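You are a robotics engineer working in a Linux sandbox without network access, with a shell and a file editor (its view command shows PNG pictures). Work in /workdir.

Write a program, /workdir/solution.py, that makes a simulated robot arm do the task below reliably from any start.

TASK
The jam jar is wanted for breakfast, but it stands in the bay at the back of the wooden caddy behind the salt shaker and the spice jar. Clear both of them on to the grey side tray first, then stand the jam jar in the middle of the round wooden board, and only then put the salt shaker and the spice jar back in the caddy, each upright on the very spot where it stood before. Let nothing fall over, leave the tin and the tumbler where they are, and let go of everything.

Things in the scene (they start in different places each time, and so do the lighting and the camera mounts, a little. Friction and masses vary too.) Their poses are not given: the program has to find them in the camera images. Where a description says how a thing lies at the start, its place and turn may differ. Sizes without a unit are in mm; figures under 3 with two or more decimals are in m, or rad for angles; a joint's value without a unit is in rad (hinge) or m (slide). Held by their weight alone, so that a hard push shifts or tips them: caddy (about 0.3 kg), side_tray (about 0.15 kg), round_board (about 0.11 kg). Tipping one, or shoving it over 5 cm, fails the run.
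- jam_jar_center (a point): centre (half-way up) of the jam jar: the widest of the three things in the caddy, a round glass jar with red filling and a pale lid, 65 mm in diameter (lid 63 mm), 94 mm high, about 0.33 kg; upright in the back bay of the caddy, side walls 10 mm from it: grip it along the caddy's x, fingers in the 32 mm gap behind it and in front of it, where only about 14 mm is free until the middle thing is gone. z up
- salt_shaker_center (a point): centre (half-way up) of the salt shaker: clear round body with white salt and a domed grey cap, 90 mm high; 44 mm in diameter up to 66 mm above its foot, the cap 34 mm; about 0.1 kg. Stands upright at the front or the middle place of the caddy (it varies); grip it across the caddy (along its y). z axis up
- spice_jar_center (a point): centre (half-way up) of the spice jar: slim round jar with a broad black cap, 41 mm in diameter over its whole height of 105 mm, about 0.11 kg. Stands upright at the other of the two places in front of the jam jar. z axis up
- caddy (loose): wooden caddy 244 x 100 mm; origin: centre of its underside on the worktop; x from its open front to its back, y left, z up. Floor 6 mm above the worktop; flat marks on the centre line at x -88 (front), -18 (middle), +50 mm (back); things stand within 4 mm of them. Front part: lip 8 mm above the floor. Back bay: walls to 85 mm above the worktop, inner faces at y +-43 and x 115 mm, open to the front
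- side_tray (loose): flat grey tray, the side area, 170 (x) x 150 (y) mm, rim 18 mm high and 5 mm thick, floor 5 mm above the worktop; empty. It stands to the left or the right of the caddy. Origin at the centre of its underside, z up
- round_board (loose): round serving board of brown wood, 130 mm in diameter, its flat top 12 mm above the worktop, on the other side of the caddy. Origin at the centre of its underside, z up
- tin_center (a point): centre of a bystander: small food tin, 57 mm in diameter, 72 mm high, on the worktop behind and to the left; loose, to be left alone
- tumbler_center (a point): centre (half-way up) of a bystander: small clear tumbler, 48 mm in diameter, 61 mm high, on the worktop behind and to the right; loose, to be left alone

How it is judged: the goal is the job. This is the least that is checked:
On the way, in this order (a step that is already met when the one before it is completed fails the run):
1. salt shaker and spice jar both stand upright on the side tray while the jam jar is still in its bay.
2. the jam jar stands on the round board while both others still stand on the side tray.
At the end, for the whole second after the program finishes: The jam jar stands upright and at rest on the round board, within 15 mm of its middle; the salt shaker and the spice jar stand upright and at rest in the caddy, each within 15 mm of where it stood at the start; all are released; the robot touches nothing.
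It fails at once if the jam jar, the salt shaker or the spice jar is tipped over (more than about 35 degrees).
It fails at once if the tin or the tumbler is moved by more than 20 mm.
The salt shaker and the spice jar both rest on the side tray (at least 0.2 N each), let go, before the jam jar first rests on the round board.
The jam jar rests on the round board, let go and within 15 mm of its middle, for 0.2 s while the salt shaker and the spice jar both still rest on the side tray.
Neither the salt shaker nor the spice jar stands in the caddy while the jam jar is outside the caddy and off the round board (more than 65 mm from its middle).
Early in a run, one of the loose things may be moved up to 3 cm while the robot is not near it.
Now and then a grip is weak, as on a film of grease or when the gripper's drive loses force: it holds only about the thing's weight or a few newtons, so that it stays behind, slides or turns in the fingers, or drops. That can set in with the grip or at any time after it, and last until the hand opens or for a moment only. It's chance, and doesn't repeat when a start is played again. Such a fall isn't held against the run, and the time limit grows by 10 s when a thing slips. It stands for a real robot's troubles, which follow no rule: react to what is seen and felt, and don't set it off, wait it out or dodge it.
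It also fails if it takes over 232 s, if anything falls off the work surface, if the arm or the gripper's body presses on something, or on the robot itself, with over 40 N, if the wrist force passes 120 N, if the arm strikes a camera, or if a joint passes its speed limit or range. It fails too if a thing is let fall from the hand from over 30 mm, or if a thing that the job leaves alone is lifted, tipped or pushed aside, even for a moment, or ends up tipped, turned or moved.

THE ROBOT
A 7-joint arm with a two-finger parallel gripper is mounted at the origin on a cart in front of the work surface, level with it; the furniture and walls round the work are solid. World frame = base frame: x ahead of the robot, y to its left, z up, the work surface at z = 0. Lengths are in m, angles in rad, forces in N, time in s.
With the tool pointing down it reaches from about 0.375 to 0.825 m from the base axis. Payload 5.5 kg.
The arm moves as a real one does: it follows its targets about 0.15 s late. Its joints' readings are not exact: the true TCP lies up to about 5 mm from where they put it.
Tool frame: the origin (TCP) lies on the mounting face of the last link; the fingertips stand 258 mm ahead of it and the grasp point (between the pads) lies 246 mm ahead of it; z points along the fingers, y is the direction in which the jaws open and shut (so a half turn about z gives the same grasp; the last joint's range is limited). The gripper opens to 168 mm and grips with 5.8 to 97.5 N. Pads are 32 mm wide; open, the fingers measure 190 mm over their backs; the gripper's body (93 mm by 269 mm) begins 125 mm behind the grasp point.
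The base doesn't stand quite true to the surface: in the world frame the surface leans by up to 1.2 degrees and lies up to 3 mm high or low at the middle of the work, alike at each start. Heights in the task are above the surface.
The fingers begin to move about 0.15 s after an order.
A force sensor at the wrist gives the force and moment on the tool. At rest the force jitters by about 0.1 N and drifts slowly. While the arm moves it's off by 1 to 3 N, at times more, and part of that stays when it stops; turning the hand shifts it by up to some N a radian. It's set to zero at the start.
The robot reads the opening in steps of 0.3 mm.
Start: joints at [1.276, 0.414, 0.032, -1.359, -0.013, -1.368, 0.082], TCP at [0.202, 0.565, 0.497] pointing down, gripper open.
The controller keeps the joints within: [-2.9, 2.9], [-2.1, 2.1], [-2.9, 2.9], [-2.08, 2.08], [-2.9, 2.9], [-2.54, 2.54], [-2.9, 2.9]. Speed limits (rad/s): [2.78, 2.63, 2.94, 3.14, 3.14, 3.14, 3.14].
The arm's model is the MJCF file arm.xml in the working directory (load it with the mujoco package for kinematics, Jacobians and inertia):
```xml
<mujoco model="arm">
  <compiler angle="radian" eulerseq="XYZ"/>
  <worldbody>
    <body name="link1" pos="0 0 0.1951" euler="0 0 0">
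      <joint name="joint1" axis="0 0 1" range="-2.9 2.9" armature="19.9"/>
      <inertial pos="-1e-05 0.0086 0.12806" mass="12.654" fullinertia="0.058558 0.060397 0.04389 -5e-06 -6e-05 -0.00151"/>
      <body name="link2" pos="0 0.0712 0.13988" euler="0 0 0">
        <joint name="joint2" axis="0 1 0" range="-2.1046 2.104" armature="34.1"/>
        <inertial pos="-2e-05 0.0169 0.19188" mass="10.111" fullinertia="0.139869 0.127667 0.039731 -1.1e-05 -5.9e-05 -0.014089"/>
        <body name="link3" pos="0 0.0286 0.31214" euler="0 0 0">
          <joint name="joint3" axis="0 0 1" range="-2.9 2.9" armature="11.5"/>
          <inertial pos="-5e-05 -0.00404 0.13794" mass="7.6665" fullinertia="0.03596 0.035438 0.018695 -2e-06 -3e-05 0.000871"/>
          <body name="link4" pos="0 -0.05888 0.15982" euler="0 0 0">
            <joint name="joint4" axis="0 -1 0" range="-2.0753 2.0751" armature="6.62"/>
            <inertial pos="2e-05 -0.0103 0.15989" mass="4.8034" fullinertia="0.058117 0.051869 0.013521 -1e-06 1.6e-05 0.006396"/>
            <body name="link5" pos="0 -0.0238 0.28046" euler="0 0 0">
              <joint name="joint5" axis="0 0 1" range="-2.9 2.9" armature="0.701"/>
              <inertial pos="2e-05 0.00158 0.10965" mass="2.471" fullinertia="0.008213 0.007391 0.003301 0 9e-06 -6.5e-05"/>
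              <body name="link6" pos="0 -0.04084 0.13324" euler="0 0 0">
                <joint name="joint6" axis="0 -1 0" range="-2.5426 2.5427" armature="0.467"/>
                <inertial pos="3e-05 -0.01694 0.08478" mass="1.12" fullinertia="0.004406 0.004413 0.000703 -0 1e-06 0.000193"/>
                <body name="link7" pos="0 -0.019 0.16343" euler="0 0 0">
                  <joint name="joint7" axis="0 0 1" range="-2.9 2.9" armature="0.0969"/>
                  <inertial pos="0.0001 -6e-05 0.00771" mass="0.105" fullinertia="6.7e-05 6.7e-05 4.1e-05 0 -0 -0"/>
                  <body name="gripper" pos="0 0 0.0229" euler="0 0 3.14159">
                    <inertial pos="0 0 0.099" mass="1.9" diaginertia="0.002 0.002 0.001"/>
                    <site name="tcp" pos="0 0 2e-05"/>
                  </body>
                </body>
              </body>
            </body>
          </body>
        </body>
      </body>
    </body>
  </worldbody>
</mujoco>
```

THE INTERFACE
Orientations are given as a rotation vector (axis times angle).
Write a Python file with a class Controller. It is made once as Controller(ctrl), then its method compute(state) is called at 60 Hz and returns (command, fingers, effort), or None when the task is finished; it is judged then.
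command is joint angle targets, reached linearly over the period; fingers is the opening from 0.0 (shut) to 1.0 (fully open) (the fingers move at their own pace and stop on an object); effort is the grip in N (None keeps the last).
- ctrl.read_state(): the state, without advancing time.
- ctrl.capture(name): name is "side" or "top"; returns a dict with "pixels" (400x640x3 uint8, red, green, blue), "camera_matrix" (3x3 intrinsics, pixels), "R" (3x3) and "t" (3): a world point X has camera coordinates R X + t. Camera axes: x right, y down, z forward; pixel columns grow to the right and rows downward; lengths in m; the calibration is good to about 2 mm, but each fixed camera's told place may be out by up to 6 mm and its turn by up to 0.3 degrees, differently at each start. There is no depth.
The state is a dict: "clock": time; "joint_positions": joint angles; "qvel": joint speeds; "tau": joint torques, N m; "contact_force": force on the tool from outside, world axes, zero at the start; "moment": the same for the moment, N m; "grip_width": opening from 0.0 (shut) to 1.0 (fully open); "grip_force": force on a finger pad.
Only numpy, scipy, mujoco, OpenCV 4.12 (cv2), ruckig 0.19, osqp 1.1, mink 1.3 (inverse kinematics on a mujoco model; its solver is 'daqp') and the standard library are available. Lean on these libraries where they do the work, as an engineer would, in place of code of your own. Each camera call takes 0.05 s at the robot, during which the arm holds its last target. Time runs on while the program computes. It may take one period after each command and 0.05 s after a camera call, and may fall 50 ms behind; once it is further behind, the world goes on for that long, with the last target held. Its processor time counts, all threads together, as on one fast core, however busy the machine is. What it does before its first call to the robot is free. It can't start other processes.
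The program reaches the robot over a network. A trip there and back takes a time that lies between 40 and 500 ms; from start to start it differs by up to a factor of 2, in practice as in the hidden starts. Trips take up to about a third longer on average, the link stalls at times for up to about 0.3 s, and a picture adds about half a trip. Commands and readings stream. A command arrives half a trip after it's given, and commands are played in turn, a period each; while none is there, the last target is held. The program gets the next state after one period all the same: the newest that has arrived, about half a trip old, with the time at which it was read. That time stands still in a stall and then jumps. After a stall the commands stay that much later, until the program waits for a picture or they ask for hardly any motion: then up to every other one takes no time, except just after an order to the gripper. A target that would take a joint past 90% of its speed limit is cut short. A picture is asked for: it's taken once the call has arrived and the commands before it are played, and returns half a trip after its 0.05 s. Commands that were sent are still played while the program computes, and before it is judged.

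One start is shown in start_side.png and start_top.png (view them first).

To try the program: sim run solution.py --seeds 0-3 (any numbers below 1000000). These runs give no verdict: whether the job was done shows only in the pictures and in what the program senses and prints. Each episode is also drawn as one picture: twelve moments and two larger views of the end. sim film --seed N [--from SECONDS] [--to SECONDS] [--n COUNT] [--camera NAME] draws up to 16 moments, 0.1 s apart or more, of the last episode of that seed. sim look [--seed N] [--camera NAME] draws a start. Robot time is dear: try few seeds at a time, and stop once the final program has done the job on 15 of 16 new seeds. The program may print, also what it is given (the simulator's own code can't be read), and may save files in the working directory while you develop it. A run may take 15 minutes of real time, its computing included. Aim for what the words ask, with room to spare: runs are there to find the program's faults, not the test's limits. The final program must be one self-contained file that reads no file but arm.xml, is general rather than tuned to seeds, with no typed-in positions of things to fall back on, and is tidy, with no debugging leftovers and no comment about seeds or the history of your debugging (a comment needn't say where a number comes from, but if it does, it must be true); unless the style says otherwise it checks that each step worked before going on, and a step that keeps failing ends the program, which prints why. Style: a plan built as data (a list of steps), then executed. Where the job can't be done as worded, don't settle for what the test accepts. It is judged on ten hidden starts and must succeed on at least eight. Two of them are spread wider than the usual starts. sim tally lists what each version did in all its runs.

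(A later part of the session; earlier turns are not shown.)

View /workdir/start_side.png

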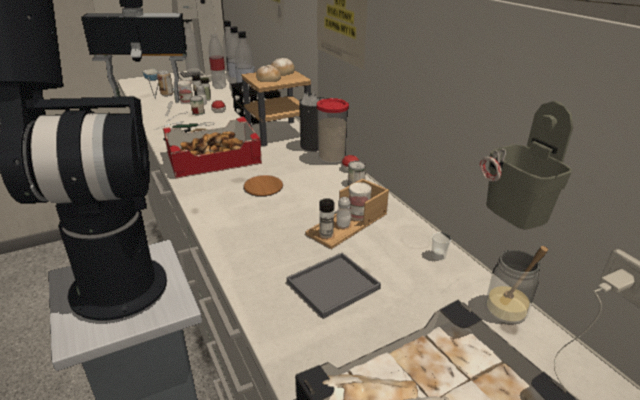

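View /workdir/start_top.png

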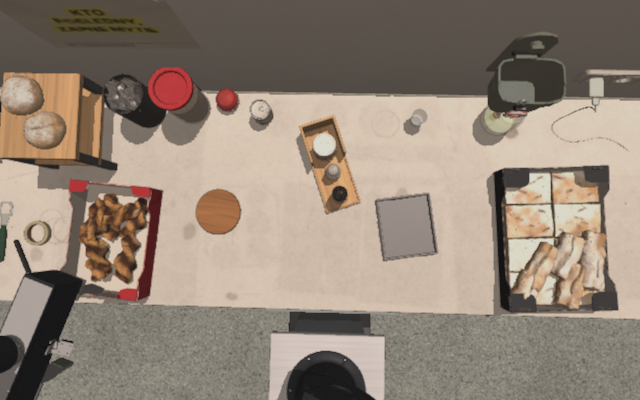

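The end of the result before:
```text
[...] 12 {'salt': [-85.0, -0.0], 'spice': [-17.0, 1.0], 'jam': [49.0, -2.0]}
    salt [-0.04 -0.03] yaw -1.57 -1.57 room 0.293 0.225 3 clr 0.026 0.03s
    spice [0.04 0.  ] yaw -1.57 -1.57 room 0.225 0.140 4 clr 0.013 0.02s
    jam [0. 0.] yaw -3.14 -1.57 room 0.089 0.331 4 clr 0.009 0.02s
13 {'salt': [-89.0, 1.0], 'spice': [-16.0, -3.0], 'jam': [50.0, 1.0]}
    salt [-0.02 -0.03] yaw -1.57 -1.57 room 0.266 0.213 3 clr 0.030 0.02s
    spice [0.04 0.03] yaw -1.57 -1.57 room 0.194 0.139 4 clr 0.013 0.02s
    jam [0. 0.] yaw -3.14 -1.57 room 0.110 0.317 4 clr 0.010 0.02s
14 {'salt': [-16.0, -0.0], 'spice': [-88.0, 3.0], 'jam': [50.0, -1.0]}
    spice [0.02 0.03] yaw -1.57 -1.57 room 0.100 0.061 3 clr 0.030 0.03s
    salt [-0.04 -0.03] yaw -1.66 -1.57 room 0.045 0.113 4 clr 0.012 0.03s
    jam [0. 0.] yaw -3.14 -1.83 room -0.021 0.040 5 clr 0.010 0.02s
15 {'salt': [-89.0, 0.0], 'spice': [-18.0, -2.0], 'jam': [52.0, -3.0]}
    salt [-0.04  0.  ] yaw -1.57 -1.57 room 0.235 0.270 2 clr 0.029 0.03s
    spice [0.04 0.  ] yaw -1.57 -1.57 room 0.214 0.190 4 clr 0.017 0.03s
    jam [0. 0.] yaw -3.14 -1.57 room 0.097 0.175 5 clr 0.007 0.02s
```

```bash
cd /workdir; python mkdev.py; sim run dev.py --seeds 1; sim run dev.py --seeds 4
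```

```text
seed 1: ran (87.67 s, 1.38 s of it while the program computed)
  peaks (forces smoothed over 0.04 s; joint_speed as a share of its limit): {'wrist_N': 34.91, 'joint_speed': 0.47}
  printed:
       fingers [0.6  0.24 0.16] [-3.08  0.92] 0.68
       fingers [0.5  0.06 0.16] [-3.    0.83] 0.67
       fingers [ 0.62 -0.14  0.16] [-2.33  1.42] 0.68
       fingers [ 0.56 -0.12  0.16] [ 2.33 -0.42] 0.62
       fingers [0.46 0.04 0.16] [2.58 0.08] 0.73
       locate tray 2 0 0.7 True [ -9.  -18.3   0.    0. ]
      22.0 s  spice: the hand bumped into something; setting it down
       felt True 0.2 mm
      36.1 s  spice: the hand bumped into something; setting it down
       felt True 0.2 mm
      50.1 s  spice: the hand bumped into something; setting it down
       felt True 0.2 mm
      64.1 s  spice: the hand bumped into something; setting it down
       felt True 0.2 mm
      78.1 s  spice: the hand bumped into something; setting it down
       felt True 0.2 mm
      86.0 s  giving up: the spice is not on its spot on the tray after 5 tries
       worktop [ 0.7  -0.02  0.  ] -5.8
        data/r015134.pkl
seed 1 drawn, picture: /workdir/pics/film_22_1.png
1 run
seed 4: ran (95.21 s, 1.37 s of it while the program computed)
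  peaks (forces smoothed over 0.04 s; joint_speed as a share of its limit): {'wrist_N': 33.69, 'joint_speed': 0.43}
  printed:
       fingers [0.54 0.12 0.16] [-1.42  1.17] 0.55
       fingers [0.54 0.08 0.16] [-1.    1.67] 0.56
       fingers [ 0.44 -0.18  0.16] [-1.83  1.67] 0.66
       fingers [ 0.44 -0.12  0.16] [0.58 0.17] 0.69
       fingers [0.48 0.12 0.16] [ 0.25 -0.42] 0.74
       locate tray 2 0 0.69 True [-8.7 15.7  0.   0. ]
       locate salt 1 7 0.37 False [5.7 9.7 0.  0. ]
      23.5 s  salt: the hand bumped into something; setting it down
       felt True 0.2 mm
       locate salt 1 7 0.39 False [3.7 7.3 0.  0. ]
      38.8 s  salt: the hand bumped into something; setting it down
       felt True 0.2 mm
       locate salt 1 7 0.38 False [4.7 8.7 0.  0. ]
      54.1 s  salt: the hand bumped into something; setting it down
       felt True 0.2 mm
       locate salt 1 7 0.38 False [3.7 7.  0.  0. ]
      69.5 s  salt: the hand bumped into something; setting it down
       felt True 0.2 mm
      84.8 s  salt: the hand bumped into something; setting it down
       felt True 0.2 mm
      93.5 s  giving up: the salt is not on its spot on the tray after 5 tries
       worktop [ 0.6  -0.03  0.  ] -3.3
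        data/r018995.pkl
seed 4 drawn, picture: /workdir/pics/film_23_4.png
1 run
```

```bash
cd /workdir; cat > lg.py <<'E'
import pickle,sys,numpy as np
np.set_printoptions(precision=1,suppress=True,linewidth=200)
log,shots,L=pickle.load(open('data/r%s.pkl'%sys.argv[1],'rb'));a,b,n=float(sys.argv[2]),float(sys.argv[3]),int(sys.argv[4])
for st,p,o,w,f,m in log[::n]:
    if a<=st['clock']<=b: print('%.2f'%st['clock'],w[-40:],p[:3]*1e3,'%.2f'%p[3],'z%.1f'%(m[2]*1e3),f,'w%.1f g%.1f'%(st['grip_width']*168,st['grip_force']))
E
python lg.py 015134 17 27 6
```

```text
17.09 transfer/reach/move [455.2  24.  161. ] -1.42 z191.7 [ 1.2  1.2 -0.3] w60.9 g0.0
17.19 transfer/reach/move [455.2 -22.4 155. ] -1.41 z184.2 [ 1.3  2.  -1.9] w60.9 g0.0
17.29 transfer/reach/move [452.5 -54.4 150.9] -1.40 z176.8 [ 2.  -0.1 -0.3] w60.9 g0.0
17.39 transfer/reach/move [450.  -71.8 148.7] -1.39 z169.4 [ 1.2 -1.5 -2.1] w60.9 g0.0
17.49 transfer/reach/move [449.1 -76.9 148. ] -1.39 z162.3 [ 2.  -1.9 -0.6] w60.9 g0.0
17.59 transfer/reach/wait [449.1 -77.1 148. ] -1.39 z156.2 [ 0.2 -1.7 -0.7] w60.9 g0.0
17.69 transfer/reach/wait [449.1 -77.1 148. ] -1.39 z151.7 [ 0.3 -1.7 -0.1] w60.9 g0.0
17.79 transfer/reach/wait [449.1 -77.1 148. ] -1.39 z149.1 [-0.1 -2.6 -0.7] w60.9 g0.0
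18.32 transfer/reach/move [449.1 -77.1 147.9] -1.39 z148.0 [ 0.  -0.1  0.1] w60.9 g0.0
18.43 transfer/reach/move [449.1 -77.1 147.2] -1.39 z147.9 [-0.1 -0.   0.2] w60.9 g0.0
18.52 transfer/reach/move [449.1 -77.1 144.9] -1.39 z147.9 [-0.1 -0.   0.2] w60.9 g0.0
18.62 transfer/reach/move [449.1 -77.1 140.8] -1.39 z147.8 [-0.1 -0.2 -0.1] w60.9 g0.0
18.73 transfer/reach/move [449.1 -77.1 135. ] -1.39 z147.7 [-0.3 -0.2  0.1] w60.9 g0.0
18.82 transfer/reach/move [449.1 -77.1 128.2] -1.39 z147.4 [ 0.2 -0.1  0.5] w60.9 g0.0
18.93 transfer/reach/move [449.1 -77.1 121.2] -1.39 z145.7 [0.1 0.  0.7] w60.9 g0.0
19.02 transfer/reach/move [449.1 -77.1 114.2] -1.39 z141.6 [-0.2  0.1  0.7] w60.9 g0.0
19.12 transfer/reach/move [449.1 -77.1 107.2] -1.39 z135.7 [-0.3 -0.6 -0.2] w60.9 g0.0
19.23 transfer/reach/move [449.1 -77.1 100.2] -1.39 z128.8 [ 0.3 -0.3  0.3] w60.9 g0.0
19.32 transfer/reach/move [449.1 -77.1  93.2] -1.39 z121.8 [ 0.1 -0.5  0.2] w60.9 g0.0
19.43 transfer/reach/move [449.1 -77.1  86.2] -1.39 z114.8 [ 0.4 -0.2  0.3] w60.9 g0.0
19.52 transfer/reach/move [449.1 -77.1  79.2] -1.39 z107.9 [-0.  -0.4 -0.1] w60.9 g0.0
19.62 transfer/reach/move [449.1 -77.1  72.3] -1.39 z101.0 [-0.4 -0.   0.2] w60.9 g0.0
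19.73 transfer/reach/move [449.1 -77.1  66.2] -1.39 z94.0 [-0.2 -0.   0.1] w60.9 g0.0
19.82 transfer/reach/move [449.1 -77.1  61.8] -1.39 z87.0 [ 0.7 -0.3  0.3] w60.9 g0.0
19.93 transfer/reach/move [449.1 -77.1  59.1] -1.39 z80.0 [-0.1 -0.2 -0.3] w60.9 g0.0
20.02 transfer/reach/move [449.1 -77.1  58.1] -1.39 z73.2 [-0.2  0.1 -0.4] w60.9 g0.0
20.12 transfer/reach/move [449.1 -77.1  58. ] -1.39 z67.0 [-0.4  0.4  0.1] w60.9 g0.0
20.23 transfer/reach/settle/wait [449.1 -77.1  58. ] -1.39 z62.4 [0.  0.6 0. ] w60.9 g0.0
20.32 transfer/reach/settle/wait [449.1 -77.1  58. ] -1.39 z59.5 [ 0.1  0.  -0.3] w60.9 g0.0
20.43 transfer/grip/close/wait [449.1 -77.1  58. ] -1.39 z58.4 [ 0.3  0.3 -0.4] w60.9 g0.0
20.52 transfer/grip/close/wait [449.1 -77.1  58. ] -1.39 z58.3 [0.2 0.1 0.1] w60.9 g0.0
20.62 transfer/grip/close/wait [449.1 -77.1  58. ] -1.39 z58.2 [ 0.1 -0.1 -0. ] w60.9 g0.0
20.73 transfer/grip/close/wait [449.1 -77.1  58. ] -1.39 z58.2 [-0.  -0.2  0.2] w60.9 g0.0
20.82 transfer/grip/close/wait [449.1 -77.1  58. ] -1.39 z58.2 [ 0.1 -0.   0.2] w60.9 g0.0
20.93 transfer/grip/close/wait [449.1 -77.1  58. ] -1.39 z58.2 [ 0.1 -0.2  0.1] w49.1 g0.0
21.02 transfer/grip/close/wait [449.1 -77.1  58. ] -1.39 z58.2 [-0.2 -0.6  0.7] w40.7 g15.0
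21.12 transfer/grip/close/wait [449.1 -77.1  58. ] -1.39 z58.1 [-0.6 -0.3  7.7] w40.7 g15.0
21.23 transfer/carry/follow/move [449.1 -77.1  58. ] -1.39 z58.1 [-0.5 -0.2  9.9] w40.7 g15.0
21.32 transfer/carry/follow/move [449.1 -77.1  58.5] -1.39 z58.1 [-0.5 -0.2 10. ] w40.7 g15.0
21.43 transfer/carry/follow/move [449.1 -77.1  60.3] -1.39 z58.1 [-0.4 -0.2 10.1] w40.7 g15.0
21.52 transfer/carry/follow/move [449.1 -77.1  63.5] -1.39 z58.1 [-0.5 -0.2 10.1] w40.7 g15.0
21.62 transfer/carry/follow/move [449.1 -77.1  68. ] -1.39 z58.1 [-0.5 -0.2  9.9] w40.7 g15.0
21.73 transfer/carry/follow/move [449.1 -77.1  72.8] -1.39 z58.1 [-0.6 -0.3 10.1] w40.7 g15.0
21.82 transfer/carry/follow/move [449.1 -77.1  77.1] -1.39 z58.2 [ 0.7 -0.7  5.7] w40.7 g15.0
21.93 transfer/carry/follow/move [449.1 -77.1  79.7] -1.39 z59.4 [-0.8 -0.3 -2.2] w40.7 g15.0
22.02 transfer/move [449.1 -77.1  80. ] -1.39 z64.2 [-0.4  0.  -1.7] w40.7 g15.0
22.12 transfer/move [449.1 -77.1  80. ] -1.39 z70.7 [ 0.5  0.2 -1.5] w40.7 g15.0
22.23 transfer/set_down/settle/wait [449.1 -77.1  80. ] -1.39 z76.1 [ 0.6 -0.1 -0.6] w40.7 g15.0
22.32 transfer/set_down/settle/wait [449.1 -77.1  80. ] -1.39 z79.2 [ 0.1  0.1 -0.8] w40.7 g15.0
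22.43 transfer/set_down/settle/wait [449.1 -77.1  80. ] -1.39 z79.9 [ 0.1  0.  -1.4] w40.7 g15.0
22.52 transfer/set_down/move [449.1 -77.1  79.9] -1.39 z79.9 [-0.2 -0.1 -1.1] w40.7 g15.0
22.62 transfer/set_down/move [449.1 -77.1  79.3] -1.39 z79.9 [-0.2 -0.  -1.1] w40.7 g15.0
22.73 transfer/set_down/move [449.1 -77.1  77.8] -1.39 z80.0 [ 0.1  0.1 -1.1] w40.7 g15.0
22.82 transfer/set_down/move [449.1 -77.1  75.4] -1.39 z80.0 [ 0.1  0.1 -1.1] w40.7 g15.0
22.93 transfer/set_down/move [449.1 -77.1  72.2] -1.39 z80.0 [ 0.1  0.  -1.1] w40.7 g15.0
23.02 transfer/set_down/move [449.1 -77.1  68.8] -1.39 z80.0 [-0.1  0.1 -1. ] w40.7 g15.0
23.12 transfer/set_down/move [449.1 -77.1  66. ] -1.39 z79.8 [-1.2  0.1 -1.1] w40.7 g15.0
23.23 transfer/set_down/move [449.1 -77.1  64.1] -1.39 z78.0 [ 1.  -0.3 -0.5] w40.7 g15.0
23.32 transfer/set_down/move [449.1 -77.1  63.2] -1.39 z74.2 [-0.4  0.1 -0.8] w40.7 g15.0
23.43 transfer/set_down/move [449.1 -77.1  63. ] -1.39 z69.8 [-0.   0.3 -1.3] w40.7 g15.0
23.52 transfer/set_down/settle/wait [449.1 -77.1  63. ] -1.39 z66.5 [ 0.1  0.  -1.5] w40.7 g15.0
23.62 transfer/set_down/settle/wait [449.1 -77.1  63. ] -1.39 z64.4 [ 0.  -0.2 -1.1] w40.7 g15.0
23.73 transfer/set_down/_feel/feel_down/move [449.1 -77.1  63. ] -1.39 z63.4 [-0.2 -0.  -1.3] w40.7 g15.0
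23.82 transfer/set_down/_feel/feel_down/move [449.1 -77.1  62.8] -1.39 z63.2 [ 0.4 -0.2 -1. ] w40.7 g15.0
23.93 transfer/set_down/_feel/feel_down/move [449.1 -77.1  62.4] -1.39 z63.2 [ 0.1 -0.  -1. ] w40.7 g15.0
24.02 transfer/set_down/_feel/feel_down/move [449.1 -77.1  62. ] -1.39 z63.1 [ 0.2  0.1 -1. ] w40.7 g15.0
24.12 transfer/set_down/_feel/feel_down/move [449.1 -77.1  61.6] -1.39 z63.1 [ 0.1 -0.1 -0.9] w40.7 g15.0
24.23 transfer/set_down/_feel/feel_down/move [449.1 -77.1  61.2] -1.39 z63.0 [ 0.   0.1 -0.8] w40.7 g15.0
24.32 transfer/set_down/_feel/feel_down/move [449.1 -77.1  60.8] -1.39 z62.6 [ 0.1  0.  -0.8] w40.7 g15.0
24.43 transfer/set_down/_feel/feel_down/move [449.1 -77.1  60.4] -1.39 z62.0 [ 0.1 -0.  -1.1] w40.7 g15.0
24.52 transfer/set_down/_feel/feel_down/move [449.1 -77.1  60. ] -1.39 z61.6 [ 0.2  0.1 -1.3] w40.7 g15.0
24.62 transfer/set_down/_feel/feel_down/move [449.1 -77.1  59.6] -1.39 z61.2 [-0.1  0.2 -1.2] w40.7 g15.0
24.73 transfer/set_down/_feel/feel_down/move [449.1 -77.1  59.2] -1.39 z60.8 [ 0.2  0.3 -0.8] w40.7 g15.0
24.82 transfer/set_down/_feel/feel_down/move [449.1 -77.1  58.8] -1.39 z60.4 [ 0.1  0.2 -1. ] w40.7 g15.0
24.93 transfer/set_down/_feel/feel_down/move [449.1 -77.1  58.4] -1.39 z60.0 [ 0.   0.1 -1. ] w40.7 g15.0
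25.02 transfer/set_down/_feel/feel_down/move [449.1 -77.1  58. ] -1.39 z59.7 [ 0.2  0.1 -0.9] w40.7 g15.0
25.12 transfer/set_down/_feel/feel_down/move [449.1 -77.1  57.6] -1.39 z59.2 [ 0.2  0.1 -1. ] w40.7 g15.0
25.23 transfer/set_down/_feel/feel_down/move [449.1 -77.1  57.2] -1.39 z58.9 [-0.   0.  -0.9] w40.7 g15.0
25.32 transfer/set_down/_feel/feel_down/move [449.1 -77.1  56.8] -1.39 z58.4 [ 0.3  0.1 -0.8] w40.7 g15.0
25.43 transfer/set_down/_feel/feel_down/move [449.1 -77.1  56.4] -1.39 z58.1 [-1.2  2.  12.5] w40.7 g15.0
25.52 transfer/set_down/_feel/feel_down/move [449.1 -77.1  56.5] -1.39 z58.1 [-3.   2.8 19.7] w40.7 g15.0
25.62 transfer/set_down/_feel/feel_down/move [449.1 -77.1  56.9] -1.39 z58.0 [-4.9  3.7 30.6] w40.7 g15.0
25.73 transfer/set_down/_feel/feel_down/move [449.1 -77.1  57.6] -1.39 z57.9 [-6.   5.4 33.7] w40.7 g15.0
25.82 transfer/set_down/_feel/feel_down/move [449.1 -77.1  58.1] -1.39 z57.7 [-5.6  6.6 32.7] w40.7 g15.0
25.93 transfer/set_down/_feel/feel_down/move [449.1 -77.1  58.2] -1.39 z57.6 [-5.6  6.7 32.7] w40.7 g15.0
26.02 transfer/set_down/open/wait [449.1 -77.1  58.2] -1.39 z57.6 [-5.9  6.7 32.7] w40.7 g15.0
26.12 transfer/set_down/open/wait [449.1 -77.1  58.2] -1.39 z57.6 [-5.8  6.8 32.8] w40.7 g15.0
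26.23 transfer/set_down/open/wait [449.1 -77.1  58.2] -1.39 z57.6 [-5.9  6.6 32.8] w40.7 g15.0
26.32 transfer/set_down/open/wait [449.1 -77.1  58.2] -1.39 z57.6 [-5.8  6.7 32.9] w40.7 g15.0
26.43 transfer/set_down/open/wait [449.1 -77.1  58.2] -1.39 z57.5 [-1.1 -0.1 -0.4] w49.4 g0.0
26.52 move [449.1 -77.1  58.2] -1.39 z57.6 [0.  0.1 0.2] w59.5 g0.0
26.62 move [449.1 -77.1  59. ] -1.39 z57.5 [-0.   0.1  0.1] w60.9 g0.0
26.73 move [449.1 -77.1  63.2] -1.39 z57.6 [-0. -0.  0.] w60.9 g0.0
26.82 move [449.1 -77.1  72.4] -1.39 z57.6 [-0.  -0.1  0. ] w60.9 g0.0
26.93 move [449.1 -77.1  86.4] -1.39 z57.5 [-0.  -0.   0.3] w60.9 g0.0
```

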